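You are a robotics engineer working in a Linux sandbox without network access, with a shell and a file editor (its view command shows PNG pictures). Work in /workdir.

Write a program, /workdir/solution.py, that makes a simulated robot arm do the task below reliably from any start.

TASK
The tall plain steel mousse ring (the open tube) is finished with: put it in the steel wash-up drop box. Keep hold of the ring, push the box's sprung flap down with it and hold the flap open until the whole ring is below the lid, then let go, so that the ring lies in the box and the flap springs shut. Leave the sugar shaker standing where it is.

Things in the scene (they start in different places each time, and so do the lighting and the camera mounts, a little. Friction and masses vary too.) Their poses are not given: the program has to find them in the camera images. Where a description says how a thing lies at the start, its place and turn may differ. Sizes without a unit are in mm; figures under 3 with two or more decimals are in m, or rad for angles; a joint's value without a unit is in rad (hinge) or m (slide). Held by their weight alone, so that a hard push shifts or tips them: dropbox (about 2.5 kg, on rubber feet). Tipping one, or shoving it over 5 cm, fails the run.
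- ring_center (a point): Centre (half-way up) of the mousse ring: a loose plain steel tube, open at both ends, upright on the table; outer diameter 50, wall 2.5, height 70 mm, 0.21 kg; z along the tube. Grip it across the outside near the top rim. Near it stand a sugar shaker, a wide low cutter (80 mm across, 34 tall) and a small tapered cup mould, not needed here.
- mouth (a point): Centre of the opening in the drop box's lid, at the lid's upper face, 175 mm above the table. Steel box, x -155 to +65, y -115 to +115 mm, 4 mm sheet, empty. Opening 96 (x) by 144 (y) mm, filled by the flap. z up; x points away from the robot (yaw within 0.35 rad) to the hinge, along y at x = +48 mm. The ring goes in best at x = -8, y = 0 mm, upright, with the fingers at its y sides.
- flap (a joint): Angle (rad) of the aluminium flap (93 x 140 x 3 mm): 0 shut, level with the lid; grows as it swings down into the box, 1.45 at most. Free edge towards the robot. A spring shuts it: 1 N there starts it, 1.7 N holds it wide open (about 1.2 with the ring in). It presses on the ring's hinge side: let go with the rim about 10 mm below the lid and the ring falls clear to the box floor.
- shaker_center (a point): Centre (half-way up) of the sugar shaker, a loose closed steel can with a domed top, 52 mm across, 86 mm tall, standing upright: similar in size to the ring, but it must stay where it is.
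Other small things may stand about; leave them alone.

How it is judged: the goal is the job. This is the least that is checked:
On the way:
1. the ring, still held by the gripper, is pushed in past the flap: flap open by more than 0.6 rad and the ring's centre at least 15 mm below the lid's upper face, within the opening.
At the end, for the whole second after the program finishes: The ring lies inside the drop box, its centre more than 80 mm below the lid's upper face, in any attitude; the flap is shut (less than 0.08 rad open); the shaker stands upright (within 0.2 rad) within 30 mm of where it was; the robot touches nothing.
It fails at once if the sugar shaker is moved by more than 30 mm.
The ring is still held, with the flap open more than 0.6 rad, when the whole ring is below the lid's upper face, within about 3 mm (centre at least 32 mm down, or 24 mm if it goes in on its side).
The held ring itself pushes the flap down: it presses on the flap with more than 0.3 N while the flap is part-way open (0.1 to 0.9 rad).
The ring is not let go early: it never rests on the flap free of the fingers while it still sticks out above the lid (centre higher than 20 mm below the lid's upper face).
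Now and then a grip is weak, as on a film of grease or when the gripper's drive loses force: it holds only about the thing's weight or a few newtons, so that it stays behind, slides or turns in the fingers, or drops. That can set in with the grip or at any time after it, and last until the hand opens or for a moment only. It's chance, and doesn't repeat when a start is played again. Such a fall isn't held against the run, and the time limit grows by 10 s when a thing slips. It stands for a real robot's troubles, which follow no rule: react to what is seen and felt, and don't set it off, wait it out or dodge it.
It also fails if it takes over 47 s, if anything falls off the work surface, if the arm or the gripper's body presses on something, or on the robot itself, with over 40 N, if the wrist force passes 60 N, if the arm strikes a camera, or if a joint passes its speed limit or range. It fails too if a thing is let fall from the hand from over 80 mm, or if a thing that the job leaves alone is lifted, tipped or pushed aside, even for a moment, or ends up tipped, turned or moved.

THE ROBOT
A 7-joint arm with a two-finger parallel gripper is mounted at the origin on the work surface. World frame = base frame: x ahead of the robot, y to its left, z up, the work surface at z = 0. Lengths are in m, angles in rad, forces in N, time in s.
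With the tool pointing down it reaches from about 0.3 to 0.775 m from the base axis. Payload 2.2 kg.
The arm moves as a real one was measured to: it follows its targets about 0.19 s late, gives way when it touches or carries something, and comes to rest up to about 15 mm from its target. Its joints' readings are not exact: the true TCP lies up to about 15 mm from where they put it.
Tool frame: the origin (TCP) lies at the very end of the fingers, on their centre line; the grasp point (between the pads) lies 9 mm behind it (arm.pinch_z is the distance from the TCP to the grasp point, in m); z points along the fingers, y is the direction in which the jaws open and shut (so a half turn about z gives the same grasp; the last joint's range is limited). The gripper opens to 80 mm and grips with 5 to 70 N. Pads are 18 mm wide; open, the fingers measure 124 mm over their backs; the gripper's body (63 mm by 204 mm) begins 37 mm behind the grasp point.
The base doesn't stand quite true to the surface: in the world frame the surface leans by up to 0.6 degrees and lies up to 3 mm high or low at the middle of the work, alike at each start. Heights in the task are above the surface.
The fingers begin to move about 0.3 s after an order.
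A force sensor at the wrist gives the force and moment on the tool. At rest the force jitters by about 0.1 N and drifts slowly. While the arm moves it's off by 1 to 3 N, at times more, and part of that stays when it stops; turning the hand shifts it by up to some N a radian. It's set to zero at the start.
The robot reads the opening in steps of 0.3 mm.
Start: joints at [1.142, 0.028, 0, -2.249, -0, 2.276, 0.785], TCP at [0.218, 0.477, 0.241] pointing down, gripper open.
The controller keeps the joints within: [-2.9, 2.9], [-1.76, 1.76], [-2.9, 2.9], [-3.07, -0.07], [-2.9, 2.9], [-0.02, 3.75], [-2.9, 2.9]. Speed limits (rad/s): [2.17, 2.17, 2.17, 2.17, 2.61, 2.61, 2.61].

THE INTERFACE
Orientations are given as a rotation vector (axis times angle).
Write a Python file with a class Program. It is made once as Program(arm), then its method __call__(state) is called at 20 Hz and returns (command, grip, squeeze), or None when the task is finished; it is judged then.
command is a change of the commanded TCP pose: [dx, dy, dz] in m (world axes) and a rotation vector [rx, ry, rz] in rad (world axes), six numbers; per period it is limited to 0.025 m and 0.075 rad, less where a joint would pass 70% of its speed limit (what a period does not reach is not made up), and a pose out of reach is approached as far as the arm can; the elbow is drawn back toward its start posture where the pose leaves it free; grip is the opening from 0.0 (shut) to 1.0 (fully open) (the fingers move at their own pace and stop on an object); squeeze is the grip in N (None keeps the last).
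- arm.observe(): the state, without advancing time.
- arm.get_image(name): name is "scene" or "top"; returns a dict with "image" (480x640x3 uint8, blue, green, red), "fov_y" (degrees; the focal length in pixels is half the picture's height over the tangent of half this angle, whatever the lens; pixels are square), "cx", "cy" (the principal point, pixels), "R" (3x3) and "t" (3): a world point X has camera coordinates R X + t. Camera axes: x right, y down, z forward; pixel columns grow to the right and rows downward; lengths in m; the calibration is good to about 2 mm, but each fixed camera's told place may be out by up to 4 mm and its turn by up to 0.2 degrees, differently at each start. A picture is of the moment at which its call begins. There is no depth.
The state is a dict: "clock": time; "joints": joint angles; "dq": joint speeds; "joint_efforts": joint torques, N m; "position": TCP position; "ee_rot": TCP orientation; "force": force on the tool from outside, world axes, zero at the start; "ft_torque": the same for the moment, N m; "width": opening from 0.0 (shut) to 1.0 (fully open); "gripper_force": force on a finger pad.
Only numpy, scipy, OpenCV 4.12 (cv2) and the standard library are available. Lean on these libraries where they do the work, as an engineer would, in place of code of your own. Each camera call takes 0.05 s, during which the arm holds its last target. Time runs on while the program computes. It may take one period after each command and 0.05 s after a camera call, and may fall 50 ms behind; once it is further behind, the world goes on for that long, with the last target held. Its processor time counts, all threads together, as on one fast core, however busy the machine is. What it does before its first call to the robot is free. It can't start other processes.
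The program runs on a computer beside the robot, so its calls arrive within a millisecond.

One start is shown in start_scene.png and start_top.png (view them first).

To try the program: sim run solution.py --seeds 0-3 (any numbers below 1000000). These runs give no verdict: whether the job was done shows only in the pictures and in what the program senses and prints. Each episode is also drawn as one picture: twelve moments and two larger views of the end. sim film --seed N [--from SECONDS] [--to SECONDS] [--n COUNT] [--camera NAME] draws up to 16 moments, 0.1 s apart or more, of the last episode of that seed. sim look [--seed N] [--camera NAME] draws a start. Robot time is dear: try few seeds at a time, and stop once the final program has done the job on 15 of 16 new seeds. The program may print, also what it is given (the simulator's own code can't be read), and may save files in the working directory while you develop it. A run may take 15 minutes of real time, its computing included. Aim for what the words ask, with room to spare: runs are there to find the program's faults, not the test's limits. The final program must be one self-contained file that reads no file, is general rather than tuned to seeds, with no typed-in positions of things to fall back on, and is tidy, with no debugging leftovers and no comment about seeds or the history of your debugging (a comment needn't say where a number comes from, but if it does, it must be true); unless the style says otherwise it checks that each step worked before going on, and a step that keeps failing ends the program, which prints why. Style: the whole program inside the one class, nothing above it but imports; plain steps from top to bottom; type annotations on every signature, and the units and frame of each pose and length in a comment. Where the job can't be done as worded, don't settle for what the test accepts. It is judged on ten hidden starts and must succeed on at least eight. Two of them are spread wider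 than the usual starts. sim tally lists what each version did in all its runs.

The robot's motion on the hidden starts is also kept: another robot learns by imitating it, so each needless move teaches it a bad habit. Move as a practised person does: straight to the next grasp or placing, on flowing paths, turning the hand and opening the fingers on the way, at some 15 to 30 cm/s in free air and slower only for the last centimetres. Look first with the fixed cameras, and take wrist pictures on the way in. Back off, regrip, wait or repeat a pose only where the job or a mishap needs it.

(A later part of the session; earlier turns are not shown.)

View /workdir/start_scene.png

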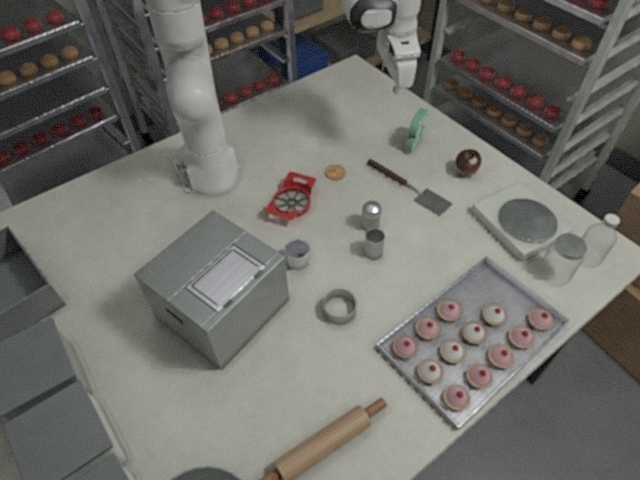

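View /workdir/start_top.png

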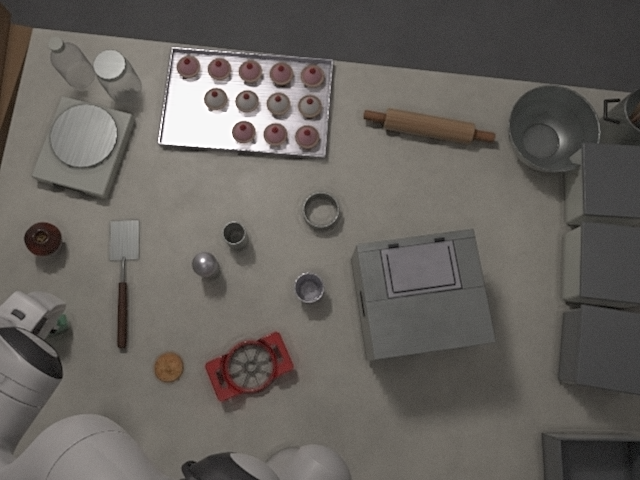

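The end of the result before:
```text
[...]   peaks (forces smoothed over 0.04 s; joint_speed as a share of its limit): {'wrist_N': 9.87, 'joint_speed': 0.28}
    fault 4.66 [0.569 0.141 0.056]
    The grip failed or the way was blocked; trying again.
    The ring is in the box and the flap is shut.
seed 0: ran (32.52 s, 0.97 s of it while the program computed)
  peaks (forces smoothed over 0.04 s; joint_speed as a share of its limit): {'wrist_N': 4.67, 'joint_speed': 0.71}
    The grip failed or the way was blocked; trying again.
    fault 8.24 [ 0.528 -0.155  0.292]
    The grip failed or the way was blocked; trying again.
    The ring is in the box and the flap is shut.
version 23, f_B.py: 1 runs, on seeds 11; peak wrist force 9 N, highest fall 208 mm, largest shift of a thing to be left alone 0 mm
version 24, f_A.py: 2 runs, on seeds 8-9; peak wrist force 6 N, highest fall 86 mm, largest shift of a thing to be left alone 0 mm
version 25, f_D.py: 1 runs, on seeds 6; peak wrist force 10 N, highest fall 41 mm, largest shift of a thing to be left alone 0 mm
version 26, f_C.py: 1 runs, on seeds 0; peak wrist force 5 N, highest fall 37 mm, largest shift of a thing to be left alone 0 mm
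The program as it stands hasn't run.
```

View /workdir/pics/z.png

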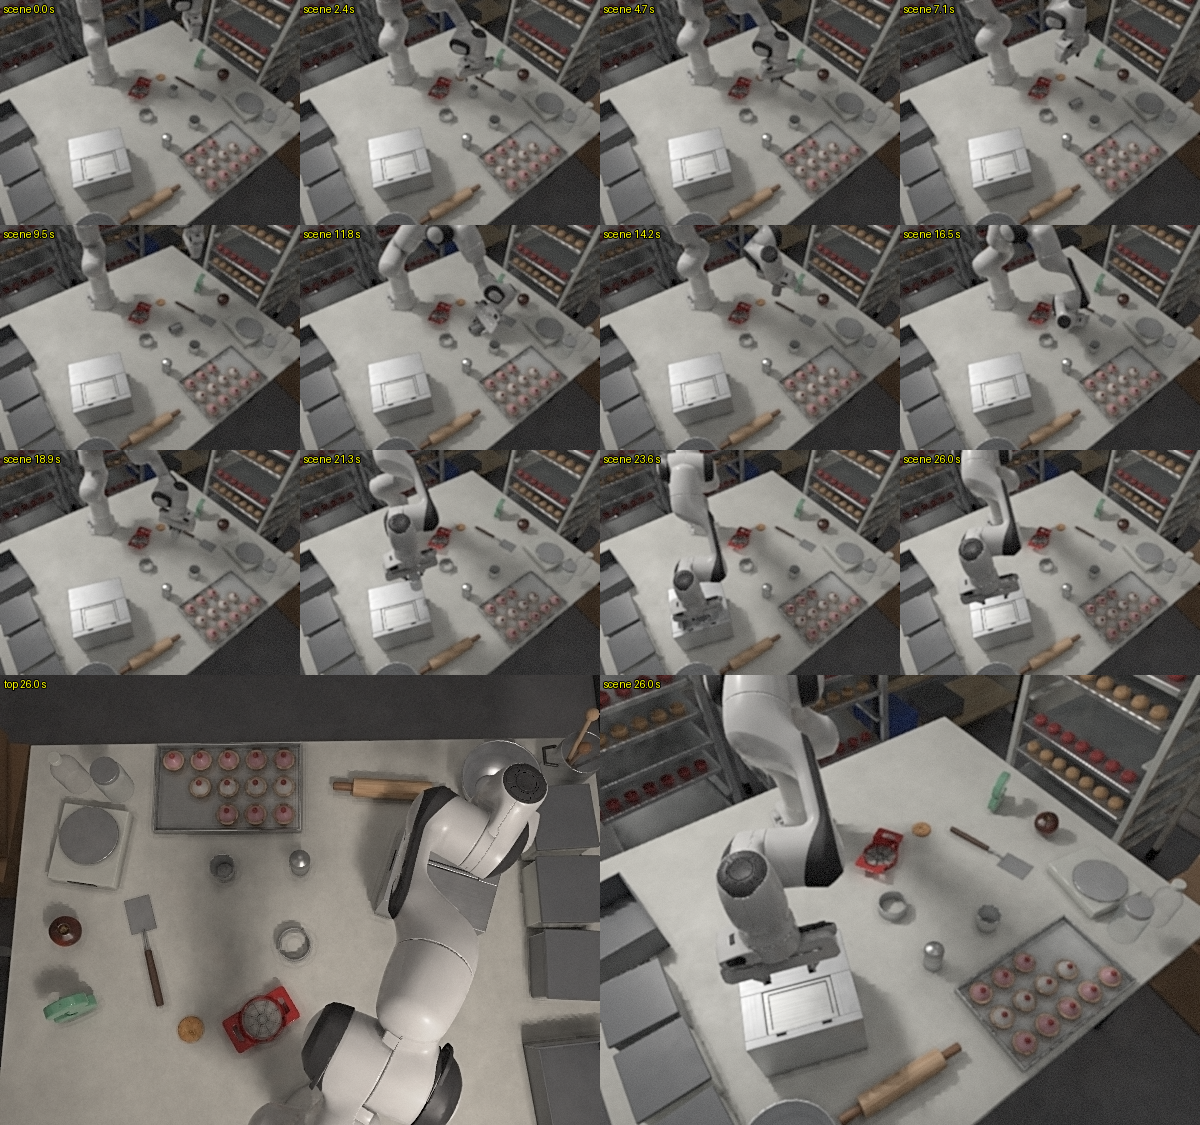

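```bash
cd /workdir; sed -n 1,560p solution.py; awk 'length>100{print FILENAME": "FNR}' solution.py
```

```text
from collections import namedtuple
from functools import partial
from typing import Any, Callable, Generator, Optional, Sequence

import cv2
import numpy as np
from scipy.ndimage import maximum_filter
from scipy.optimize import approx_fprime, minimize
from scipy.spatial.transform import Rotation


class Program:
    """Posts the mousse ring through the sprung flap of the drop box.

    Units are m, rad, s and N, and px in pictures. Points and directions are in the world
    frame unless a comment names another. A yaw is the heading of an x axis about world z.
    A lean tips the hand from upright about its jaw axis, the wrist going towards the tool's +x.
    The steps are generators that yield one (command, grip, squeeze) per control period.
    """

    # A round thing: radii of its upper and lower ends, and its length (m).
    Shape = namedtuple("Shape", "upper lower length")
    # A thing found: match score, centre (m, world), unit axis (world), centre pixel by camera.
    Sighting = namedtuple("Sighting", "score centre axis pixels")

    class Failure(Exception):
        """A step could not be done; the message says why."""

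    UP = np.array([0.0, 0.0, 1.0])
    CAMERAS = ("top", "scene")
    PERIOD = 0.05  # s
    LAGS = np.linspace(0.12, 0.32, 5)  # s from a command to the readings that show it
    # Parts of the Kalman estimate: each camera's shift (m) and turn (rad), the joint offsets
    # (rad), and the ring's and the mouth's x and y (m, world).
    MOUNTS, OFFSETS, RING_XY, MOUTH_XY = slice(0, 12), slice(12, 19), slice(19, 21), slice(21, 23)

    RING = Shape(0.025, 0.025, 0.070)
    SHAKER = Shape(0.026, 0.026, 0.086)
    CUP = Shape(0.031, 0.025, 0.055)
    CUTTER = Shape(0.040, 0.040, 0.034)
    LID_HEIGHT = 0.175  # m above the table
    BOX_CENTRE = np.array([-0.045, 0.0])  # m, mouth frame
    BOX_HALF = np.array([0.110, 0.115])  # m, mouth frame
    # Dark lines on the lid as (x0, y0, x1, y1), mm, mouth frame.
    FLAP_LINES = ((-36.5, -60, -36.5, 60), (-36.5, -60, 37, -60), (-36.5, 60, 37, 60))
    LID_LINES = ((-47, -71, -47, 71), (-47, -71, 46, -71), (-47, 71, 46, 71),
                 (51, -53, 51, -37), (51, 53, 51, 37), (53, -53, 53, -37), (53, 53, 53, 37))

    # Modified Denavit-Hartenberg rows: a (m), d (m), alpha (quarter turns).
    LINKS = ((0, 0.333, 0), (0, 0, -1), (0, 0.316, 1), (0.0825, 0, 1),
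             (-0.0825, 0.384, -1), (0, 0, 1), (0.088, 0, 1))
    TOOL_LENGTH = 0.2192  # m from the last joint's frame to the TCP
    # True minus read joint angles (rad), fitted to pictures of the arm and refined in each run.
    JOINT_OFFSETS = (0.0010, 0.0029, 0.0083, -0.0046, -0.0016, -0.0041, 0.0010)
    # Black patches on the robot, as ellipses: frame (5: link 6, 7: tool), cameras that can see
    # it, centre and two semi-axes (m, in that frame) whose cross product points outwards.
    MARKS = ((5, CAMERAS, (0.0888, 0.0700, 0.0046), (0, 0, 0.0333), (0.0326, -0.0068, 0)),
             (7, ("scene",), (-0.0014, 0.0584, -0.1477), (0, 0.005, 0), (0.011, 0, 0)),
             (7, ("scene",), (0.0312, 0.0585, -0.1311), (0, 0.015, 0), (0, 0, 0.010)))
    # Sections through the open fingers, body and wrist: half x, half y, z (m, tool frame).
    HAND_SECTIONS = ((0.011, 0.058, 0.0), (0.033, 0.105, -0.04), (0.036, 0.105, -0.08),
                     (0.045, 0.105, -0.12), (0.05, 0.085, -0.16), (0.07, 0.07, -0.22),
                     (0.05, 0.05, -0.29))

    STROKE = 0.08  # m between the open jaws
    SQUEEZE = 45.0  # N
    HOLD = 0.020  # m, TCP above the upright ring's centre
    RELEASE_AT = np.array([-0.008, 0.0, -0.049])  # m, mouth frame: the ring's centre
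    CARRY_HEIGHT = 0.29  # m, TCP above the table
    FAST, SLOW = 0.26, 0.07  # m/s
    ATTEMPTS = 4

    def __init__(self, arm: Any) -> None:
        self.arm = arm
        self.state: dict = {}
        self.grip = 1.0
        self.estimate = np.r_[np.zeros(12), self.JOINT_OFFSETS, np.zeros(4)]
        self.covariance = np.diag(np.r_[[0.0025] * 12, [0.004] * 7, [0.05] * 4] ** 2)
        square = np.mgrid[-1:1:7j, -1:1:15j, 1:2].reshape(3, -1).T
        self.hand_points = np.vstack([square * section for section in self.HAND_SECTIONS])
        self.steps = self.do_job()

    def __call__(self, state: dict) -> Optional[tuple]:
        self.state = state
        try:
            return next(self.steps, None)
        except self.Failure as failure:
            print(f"Stopped: {failure}.")
            return None

    # ---------------------------------------------------------------- the job

    def do_job(self) -> Generator:
        self.start_servo()
        self.lookout = (*self.goal[:2], self.CARRY_HEIGHT)  # m, TCP out of the cameras' way
        self.lookout_yaw = self.attitude[0]
        self.first_views = self.look()
        self.find_mouth(self.first_views)
        self.ring = self.first_ring = self.find_ring(self.first_views)

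        for attempt in range(self.ATTEMPTS):
            if attempt:
                print("The grip failed or the way was blocked; trying again.")
                yield from self.recover()
            upright = self.ring.axis[2] or (yield from self.stand_up())
            if upright and (yield from self.grasp()) and (yield from self.insert()):
                break
        else:
            raise self.Failure(f"the ring did not go in, in {self.ATTEMPTS} attempts")

        yield from self.let_go()
        yield from self.rise(self.CARRY_HEIGHT)
        if not self.flap_is_shut(self.view("scene")):
            raise self.Failure("the flap did not spring shut over the ring")
        print("The ring is in the box and the flap is shut.")

    def grasp(self) -> Generator:
        """Grip the upright ring across the outside just under its rim; True if it is held."""
        point = self.locate_ring() + self.HOLD * self.UP
        yaws = self.attitude[:1] if self.over_ring() else np.arange(-0.9, 2.2, 0.05)
        return (yield from self.take(*self.choose_pose([(point, yaw, 0.0) for yaw in yaws])))

    def insert(self) -> Generator:
        """Carry the ring over and push it in past the flap; True if it is below the lid."""
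        end = self.on_lid(self.RELEASE_AT) + self.HOLD * self.UP

        def secure() -> bool:
            """A weakened grip is renewed only while the ring can go straight back down."""
            return self.firm() if self.over_ring() else self.holding()

        yield from self.move(self.arch(end), self.box_yaw, creep=0.095, check=secure,
                             glances=((0.26, "top"), (0.20, "scene")), target=self.MOUTH_XY)
        miss = self.tool()[:3, 3] - end
        return np.linalg.norm(miss[:2]) < 0.03 and miss[2] < 0.008

    def take(self, point: np.ndarray, yaw: float, lean: float) -> Generator:
        """Bring the open hand down to point (m) and close it; True if it holds the ring."""
        self.grip = 1.0
        path = [point]
        if np.linalg.norm((point - self.goal)[:2]) > 0.03:
            near_box = self.box_distance(np.linspace(self.goal, point, 30)[:-5]).min() < 0.12
            path.insert(0, (*point[:2], max(point[2] + 0.13, 0.24 if near_box else 0.0)))
        glances = ((0.23, "scene"), (0.17, "top"), (0.11, "scene"))
        if not (yield from self.move(path, yaw, lean, creep=0.035, glances=glances)):
            return False
        self.grip = 0.0
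        self.taken_with = (yaw, lean)
        for _ in range(20):
            yield self.servo()
            if self.firm():
                return True
        return False

    def let_go(self) -> Generator:
        """Open the jaws, no wider than fits the mouth."""
        self.grip = 0.85
        for _ in range(40):
            yield self.servo()
            if self.state["width"] > 0.75:
                return
        raise self.Failure("the gripper does not open")

    def rise(self, height: float) -> Generator:
        """Lift the TCP straight up, to at least height (m)."""
        if self.goal[2] > height - 0.005:
            return
        top = (*self.goal[:2], height)
        if not (yield from self.move([top], *self.attitude, force_limit=40.0)):
            raise self.Failure("the hand is caught and cannot rise")

    def holding(self) -> bool:
        """Whether the jaws stand about a ring's diameter apart."""
        return 0.044 < self.STROKE * self.state["width"] < 0.054

    def firm(self) -> bool:
        """Whether the ring is held with most of the force asked for."""
        return self.holding() and self.state["gripper_force"] > 0.6 * self.SQUEEZE

    def over_ring(self) -> bool:
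        """Whether the hand has yet to leave the place where the ring was last seen."""
        return np.linalg.norm((self.goal - self.ring.centre)[:2]) < 0.015

    # ---------------------------------------------------------------- mishaps

    def recover(self) -> Generator:
        """Free the hand and, unless the ring never left its place, find it again."""
        in_place = self.over_ring()
        if self.holding() and self.ring.axis[2]:
            spot = self.ring.centre + self.HOLD * self.UP
            if not in_place:
                yield from self.rise(self.CARRY_HEIGHT)
            yield from self.set_down([spot] if in_place else self.arch(spot), *self.taken_with)
        in_place = in_place and self.holding()
        yield from self.let_go()
        if in_place:
            return

        if self.over_ring():
            yield from self.rise(self.ring.centre[2] + 0.19)
            ring = self.refine({"scene": self.view("scene")}, self.RING, self.UP, self.ring.centre)
            if ring.score > 0.5:
                self.ring = ring
                return

        path = [(*self.goal[:2], self.CARRY_HEIGHT), self.lookout]
        if not (yield from self.move(path, self.lookout_yaw)):
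            raise self.Failure("the arm cannot get out of the cameras' way")
        last = None
        for _ in range(6):
            views = self.look()
            ring = self.find_dropped_ring(views)
            if ring and last and np.linalg.norm(ring.centre - last.centre) < 0.005:
                self.ring = ring
                return
            last = ring or last
            yield self.servo()
        flap = "shut" if self.flap_is_shut(views["scene"]) else "open or covered"
        raise self.Failure(f"the dropped ring is not to be seen at rest, and the flap is {flap}")

    def stand_up(self) -> Generator:
        """Take a lying ring by one end with a leaning hand and stand it where it first stood."""
        centre = self.locate_ring()
        heading = np.arctan2(self.ring.axis[1], self.ring.axis[0])
        along = 0.02  # m from the ring's centre to the grasp point, towards its top-to-be

        def pose(pinch: np.ndarray, yaw: float, lean: float) -> tuple:
            """TCP (m), yaw and lean that put the grasp point at pinch (m)."""
            return pinch + self.orientation(yaw, lean).apply((0, 0, self.arm.pinch_z)), yaw, lean

        def least_yaw(place: np.ndarray) -> float:
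            """Start of the half turn of yaws that keep the last joint mid-range at place (m)."""
            return np.arctan2(place[1], place[0]) - np.pi / 4

        yaw = least_yaw(centre) + (heading - least_yaw(centre)) % np.pi
        point, yaw, lean = self.choose_pose(
            [pose(centre + np.copysign(along, lean) * self.about_z(yaw)[:, 0], yaw, lean)
             for lean in (-0.7, 0.7)])
        if not (yield from self.take(point, yaw, lean)):
            return False
        lean -= np.copysign(np.pi / 2, lean)
        point, yaw, lean = self.choose_pose(
            [pose(self.first_ring.centre + along * self.UP, yaw, lean)
             for yaw in least_yaw(self.first_ring.centre) + np.arange(0, np.pi, 0.1)])
        if not (yield from self.set_down(self.arch(point), yaw, lean)):
            return False
        yield from self.let_go()
        self.ring = self.first_ring
        return True

    def set_down(self, path: Sequence, yaw: float, lean: float) -> Generator:
        """Lower the held ring along a TCP path (m); True if it is still held at the end."""
        yield from self.move(path, yaw, lean, creep=0.04, check=self.holding)
        if self.holding() and np.linalg.norm(self.goal - path[-1]) > 0.03:
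            raise self.Failure("the way to set the ring down is blocked")
        return self.holding()

    # ---------------------------------------------------------------- room for the hand

    def choose_pose(self, options: Sequence) -> tuple:
        """The option (TCP in m, yaw, lean) that keeps clear of things and needs least turning."""
        gaps = np.array([self.clearance(*option) for option in options])
        if gaps.max() < -0.005:
            raise self.Failure("there is no room for the hand around the ring")
        yaws = np.array([yaw for _, yaw, _ in options])
        turning = 0.3 * abs(yaws - self.box_yaw) + 0.15 * abs(yaws - self.attitude[0])
        return options[np.argmin(100 * np.maximum(0, 0.02 - gaps) + turning)]

    def clearance(self, point: np.ndarray, yaw: float, lean: float) -> float:
        """Least gap (m) from the open hand, its TCP at point (m), to the things around it."""
        turn = self.orientation(yaw, lean)
        hull = point + turn.apply(self.hand_points)
        gaps = [np.maximum(self.box_distance(hull), hull[:, 2] - self.LID_HEIGHT).min()]
        for centre, shape in self.neighbours:
            beside = np.linalg.norm((hull - centre)[:, :2], axis=1) - shape.upper
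            gaps.append(np.maximum(beside, hull[:, 2] - shape.length).min())
        if lean:
            # A leaning wrist must stay within reach, and not come down on the base's side.
            wrist = np.linalg.norm((point - turn.apply((0, 0, self.TOOL_LENGTH)))[:2])
            gaps += [0.76 - wrist, max(0.0, wrist - np.linalg.norm(point[:2]))]
        return min(gaps)

    # ---------------------------------------------------------------- moving

    def start_servo(self) -> None:
        """Take the arm's present pose as the goal."""
        tool = self.tool()
        self.goal = tool[:3, 3]  # m, where the true TCP should be
        self.attitude = np.array([np.arctan2(tool[1, 0], tool[0, 0]), 0.0])  # yaw and lean
        self.history = [(self.state["clock"], *self.goal, *self.attitude)]
        self.sent_position = np.array(self.state["position"])  # m, the controller's target
        self.sent_rotation = Rotation.from_rotvec(self.state["ee_rot"])
        # Shift (m) and rotation vector (rad) added to the goal so that the true TCP reaches it.
        twist = self.sent_rotation * self.orientation(*self.attitude).inv()
        self.trim = np.r_[self.sent_position - self.goal, twist.as_rotvec()]

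    def servo(self) -> tuple:
        """One command towards the goal, with PI feedback on what the lag does not explain."""
        now = self.state["clock"]
        self.history = self.history[-20:] + [(now, *self.goal, *self.attitude)]
        times, *columns = np.transpose(self.history)
< truncated lines 301-315 >
...t_rotation = Rotation.from_rotvec(turn) * self.sent_rotation
        return np.r_[shift, turn], self.grip, self.SQUEEZE

    def arch(self, end: np.ndarray) -> list:
        """TCP waypoints (m) up from the goal, across above the box's height and down to end (m)."""
        height = max(self.CARRY_HEIGHT, self.goal[2] + 0.05)
        return [(*self.goal[:2], height), (*end[:2], height), end]

    def move(self, waypoints: Sequence, yaw: float, lean: float = 0.0, creep: float = 0.0,
             glances: Sequence = (), target: slice = RING_XY, check: Optional[Callable] = None,
             force_limit: float = 15.0) -> Generator:
        """Sweep the TCP through waypoints (m), turning to yaw and lean; True if it arrived.

        The last creep metres are slow. Each glance (m left to go, camera) sights the hand, and
        the path follows what that does to the target's estimate. The move breaks off when check
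        fails or the wrist force passes force_limit (N).
        """
        points, left, times = self.plan(np.vstack([self.goal, waypoints]), creep)
        # The turn ends before the slow part; the whole move is slowed to keep it under 1.2 rad/s.
        start, turn = self.attitude, (yaw, lean) - self.attitude
        straight = creep + 0.03 if left[0] > creep + 0.1 else 0.0  # m
        turn_time = np.interp(-straight, -left, times)
        slowing = max(1.0, 1.5 * np.linalg.norm(turn) / turn_time / 1.2)
        times, turn_time = times * slowing, turn_time * slowing

        aimed_at = self.estimate[target].copy()
        glances = [glance for glance in glances if glance[0] < left[0]]
        tolerance = 0.006 if creep else 0.02  # m
        elapsed, last_clock = 0.0, np.inf
        while elapsed < times[-1] + 3:
            if np.linalg.norm(self.state["force"]) > force_limit:
                self.goal = self.tool()[:3, 3]
                return False
            if check and not check():
                self.goal = (self.goal + self.tool()[:3, 3]) / 2  # where the lagging arm can stop
                return False
            miss = np.linalg.norm(self.tool()[:3, 3] - self.goal)
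            if elapsed >= times[-1] and miss < tolerance:
                return True
            if glances and np.interp(elapsed, times, left) < glances[0][0]:
                self.sight_hand(glances.pop(0)[1])
            elapsed += np.clip(self.state["clock"] - last_clock, self.PERIOD, 2 * self.PERIOD)
            last_clock = self.state["clock"]
            self.goal = np.array([np.interp(elapsed, times, column) for column in points.T])
            self.goal[:2] += self.estimate[target] - aimed_at
            share = min(1.0, elapsed / turn_time)
            self.attitude = start + turn * share ** 2 * (3 - 2 * share)
            yield self.servo()
        return False

    def plan(self, corners: np.ndarray, creep: float) -> tuple:
        """Round off a polyline (m) and time it: points (m), distance left (m) and time (s)."""
        u = np.linspace(0, 1, 30)[:, None]
        pieces = [corners[0]]
        for before, corner, after in zip(corners, corners[1:], corners[2:]):
            back, ahead = (leg * min(0.45, 0.11 / (np.linalg.norm(leg) + 1e-9))
                           for leg in (before - corner, after - corner))
            pieces.append(corner + (1 - u) ** 2 * back + u ** 2 * ahead)
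        rough = np.vstack(pieces + [corners[-1]])
        along = np.r_[0, np.cumsum(np.linalg.norm(np.diff(rough, axis=0), axis=1))]
        gone, step = np.linspace(0, max(along[-1], 1e-4), 200, retstep=True)
        points = np.column_stack([np.interp(gone, along, column) for column in rough.T])
        left = gone[::-1]

        acceleration = 0.7  # m/s^2, along the path and across it
        bend = np.linalg.norm(np.diff(points, 2, axis=0), axis=1) / step ** 2
        limit = np.minimum(np.where(left < creep, self.SLOW, self.FAST),
                           np.r_[0, np.sqrt(acceleration / (bend + 1e-6)), 0])
        speed = np.sqrt((limit ** 2 + 2 * acceleration * abs(gone - gone[:, None])).min(axis=1))
        return points, left, np.r_[0, np.cumsum(2 * step / (speed[1:] + speed[:-1]))]

    # ---------------------------------------------------------------- finding things

    def find_mouth(self, views: dict) -> None:
        """Locate the mouth and the box's yaw by the dark lines on the lid."""
        lines = self.line_points(self.FLAP_LINES + self.LID_LINES)
        ridges = {name: self.dark_lines(view) for name, view in views.items()}
        cell = 0.003  # m
        plane = self.grid((0.1, 0.9), (-0.6, 0.599), cell, self.LID_HEIGHT).reshape(-1, 400, 3)
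        flat = self.sample(cv2.GaussianBlur(ridges["top"], (0, 0), 0.7),
                           self.project(views["top"], plane))
        matches = []
        for yaw in np.arange(-0.8, 0.81, 0.05):
            template = np.zeros((65, 65), np.float32)
            cells = np.round(lines @ self.about_z(yaw).T / cell).astype(int) + 32
            template[cells[:, 0], cells[:, 1]] = 1
            _, score, _, (column, row) = cv2.minMaxLoc(cv2.matchTemplate(
                flat, cv2.GaussianBlur(template, (0, 0), 0.7), cv2.TM_CCOEFF_NORMED))
            matches.append((score, *plane[row + 32, column + 32, :2], yaw))
        score, x, y, yaw = max(matches)
        if score < 0.5:
            raise self.Failure("the drop box's flap is not in sight")

        def misfit(pose: np.ndarray, name: str) -> float:
            placed = lines @ self.about_z(pose[2]).T + (*pose[:2], self.LID_HEIGHT)
            return -self.sample(ridges[name], self.project(views[name], placed[None])).mean()

        nearby = self.grid((x - 0.02, x + 0.02), (y - 0.02, y + 0.02), 0.0015, self.LID_HEIGHT)
        placings = nearby[:, None] + lines @ self.about_z(yaw).T
        simplex = np.vstack([np.zeros(3), np.diag([0.001, 0.001, 0.02])])
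        pixels, yaws = {}, []
        for name, view in views.items():
            scores = self.sample(ridges[name], self.project(view, placings)).mean(axis=1)
            pose = np.r_[nearby[scores.argmax(), :2], yaw]
            pose = minimize(misfit, pose, (name,), "Nelder-Mead",
                            options={"initial_simplex": pose + simplex}).x
            pixels[name] = self.project(view, np.r_[pose[:2], self.LID_HEIGHT])
            yaws.append(pose[2])
        self.box_yaw = np.mean(yaws)
        self.register(self.MOUTH_XY, np.array([x, y, self.LID_HEIGHT]), pixels)

    def find_ring(self, views: dict) -> Sighting:
        """Pick out the upright ring by its outline and dark bore, and note its neighbours."""
        tubes, cups, cutters = (self.search(views, shape, [self.UP], self.places(shape.length / 2))
                                for shape in (self.RING, self.CUP, self.CUTTER))
        bores = np.array([self.bore_brightness(views["top"], tube) for tube in tubes])
        merits = np.array([tube.score for tube in tubes]) - 0.3 * bores - (bores >= 0.75)
        for i, tube in enumerate(tubes):
            as_cup = [cup.score for cup in cups if np.linalg.norm(cup.centre - tube.centre) < 0.03]
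            merits[i] -= 2 * max(0.0, max(as_cup, default=0.0) + 0.05 - tube.score)
        if not any(merits > 0.25):
            raise self.Failure("the ring is not in sight")
        ring = tubes[merits.argmax()]
        shakers = [tube for tube, bore in zip(tubes, bores) if bore >= 0.75]
        groups = ((shakers, self.SHAKER, 0.33), (cups, self.CUP, 0.4), (cutters, self.CUTTER, 0.4))
        self.neighbours = [(other.centre, shape) for group, shape, least in groups
                           for other in group if other.score > least
                           and np.linalg.norm((other.centre - ring.centre)[:2]) > 0.045]
        return ring

    def find_dropped_ring(self, views: dict) -> Optional[Sighting]:
        """Find the ring, upright or lying, where it last was or where the picture has changed."""
        change = views["top"]["level"] - self.first_views["top"]["level"]
        change = cv2.blur(abs(change - cv2.blur(change, (41, 41))), (21, 21))
        headings = np.linspace(0, np.pi, 24, endpoint=False)
        lying = [self.about_z(heading)[:, 0] for heading in headings]
        found = []
        for axes, height in (([self.UP], self.RING.length / 2), (lying, self.RING.upper)):
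            places = self.places(height)
            columns, rows = np.int32(self.project(views["top"], places)).clip(0, (639, 479)).T
            likely = ((change[rows, columns] > 0.08)
                      | (np.linalg.norm(places[:, :2] - self.estimate[self.RING_XY], axis=1) < 0.02))
            found += self.search(views, self.RING, axes, places[likely])
        found = [tube for tube in found
                 if not tube.axis[2] or self.bore_brightness(views["top"], tube) < 0.85]
        return found[np.argmax([tube.score for tube in found])] if found else None

    def places(self, height: float) -> np.ndarray:
        """Points (m) within the arm's reach at a height (m) over the table or the lid."""
        points = self.grid((0.15, 0.78), (-0.55, 0.55), 0.004, height)
        radii = np.linalg.norm(points[:, :2], axis=1)
        points = points[(radii > 0.28) & (radii < 0.79)]
        points[self.box_distance(points) < 0, 2] += self.LID_HEIGHT
        return points

    def search(self, views: dict, shape: Shape, axes: Sequence, centres: np.ndarray) -> list:
        """Sightings of a shape along one of the axes near one of the centres (m)."""
        scores = np.zeros((len(centres), len(axes)))
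        tiles = np.floor(centres / 0.12) @ (10000, 100, 1)
        for tile in np.unique(tiles):
            inside = tiles == tile
            scores[inside] = np.transpose([self.match(views["top"], shape, axis, centres[inside])
                                           for axis in axes])
        best = scores.max(axis=1)
        sightings = []
        for _ in range(10):
            peak = best.argmax()
            best[np.linalg.norm(centres - centres[peak], axis=1) < 0.035] = -1
            sightings += [self.refine(views, shape, axes[i], centres[peak])
                          for i in np.argsort(scores[peak])[-3:]]
        return [sighting for sighting in sightings if sighting.score > 0.28]

    def refine(self, views: dict, shape: Shape, axis: np.ndarray, centre: np.ndarray) -> Sighting:
        """Fit a shape near centre (m) so that the cameras which see it agree to a few mm."""
        seeing = [view for view in views.values() if not self.hidden_by_box(view, centre)]
        if not seeing:
            return self.Sighting(0.0, centre, axis, {})
        nearby = centre + self.grid((-0.018, 0.0185), (-0.018, 0.0185), 0.001, 0)
        placed = [self.as_told(view, self.estimate, nearby) for view in seeing]
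        fits = np.array([self.match(view, shape, axis, points)
                         for view, points in zip(seeing, placed)])
        joint = maximum_filter(fits.reshape(-1, 37, 37), (1, 7, 7)).sum(axis=0)
        fits[:, abs(nearby - nearby[joint.argmax()]).max(axis=1) > 0.0035] = -1
        scores, best = fits.max(axis=1), fits.argmax(axis=1)
        pixels = {view["name"]: self.project(view, points[i])
                  for view, points, i in zip(seeing, placed, best)}
        doubt = np.ptp(scores) / 4 + 0.05 * (len(views) - len(seeing))
        return self.Sighting(scores.mean() - doubt, nearby[best].mean(axis=0), axis, pixels)

    def hidden_by_box(self, view: dict, point: np.ndarray) -> bool:
        """Whether the box stands between the camera and a point (m)."""
        sight = view["eye"] - point
        ray = np.linspace(point, point + sight * (self.LID_HEIGHT - point[2]) / sight[2], 20)
        return point[2] < self.LID_HEIGHT and self.box_distance(ray).min() < 0.005

    def match(self, view: dict, shape: Shape, axis: np.ndarray, centres: np.ndarray) -> np.ndarray:
        """How well (-1 to 1) the picture's edges follow a shape at each close-set centre (m)."""
        middle = centres.mean(axis=0)
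        sight = view["eye"] - middle
        axis = axis * np.copysign(1, sight @ axis)
        side = np.cross(axis, sight)
        side /= np.linalg.norm(side)
        angles = np.linspace(-1.45, 1.45, 14)[:, None]
        arc = np.cos(angles) * np.cross(side, axis) + np.sin(angles) * side
        end = axis * shape.length / 2
        wall = np.linspace(-end, end, 7)
        flare = np.linspace(shape.lower * side, shape.upper * side, 7)
        curves = [end - (shape.upper - 0.001) * arc, end + (shape.upper - 0.0025) * arc,
                  shape.lower * arc - end, wall + flare, wall - flare]
        curves = [self.project(view, middle + curve) for curve in curves]
        tangents = np.vstack([np.gradient(curve, axis=0) for curve in curves])
        lengths = np.float32(np.linalg.norm(tangents, axis=1))
        tx, ty = np.float32(tangents.T / lengths)
        outline = np.float32(np.vstack(curves) - self.project(view, middle))
        slope = self.sample(view["slope"], np.float32(self.project(view, centres))[:, None] + outline)
        gx, gy = slope[..., 0], slope[..., 1]
        across, along = abs(gx * ty - gy * tx), abs(gx * tx + gy * ty)
        fits = (across - along) / (cv2.magnitude(across, along) + 0.02)
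        return np.average(fits, axis=1, weights=lengths)

    def bore_brightness(self, view: dict, tube: Sighting) -> float:
        """Brightness inside an upright tube's rim, as a share of that around the tube."""
        circles = np.multiply.outer((0.008, 0.015, 0.05), self.circle() @ np.eye(2, 3))
        rim = tube.centre + self.UP * self.RING.length / 2
        pixels = self.project_corrected(view, self.estimate, rim + circles)
        levels = self.sample(view["level"], pixels)
        return np.exp(levels[:2] - np.median(levels[2])).mean()

    def flap_is_shut(self, view: dict) -> bool:
        """Whether the line printed on the flap lies where it lay at the start."""
        points = self.on_lid(self.line_points(self.FLAP_LINES))
        pixels = self.project_corrected(view, self.estimate, points)[None]
        now, before = (self.sample(self.dark_lines(picture), pixels)
                       for picture in (view, self.first_views[view["name"]]))
        return np.mean(now > 0.7 * before) > 0.75

    # ---------------------------------------------------------------- hand-eye estimate

    def locate_ring(self) -> np.ndarray:
        """The ring's centre (m) from its last sighting and all that is known of the cameras."""
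        self.register(self.RING_XY, self.ring.centre, self.ring.pixels)
        self.ring = self.ring._replace(centre=np.r_[self.estimate[self.RING_XY], self.ring.centre[2]])
        return self.ring.centre

    def register(self, slot: slice, centre: np.ndarray, pixels: dict) -> None:
        """Enter a thing near centre (m), seen at these pixels, into a slot of the estimate."""
solution.py: 456
solution.py: 529
solution.py: 556
solution.py: 673
solution.py: 677
```

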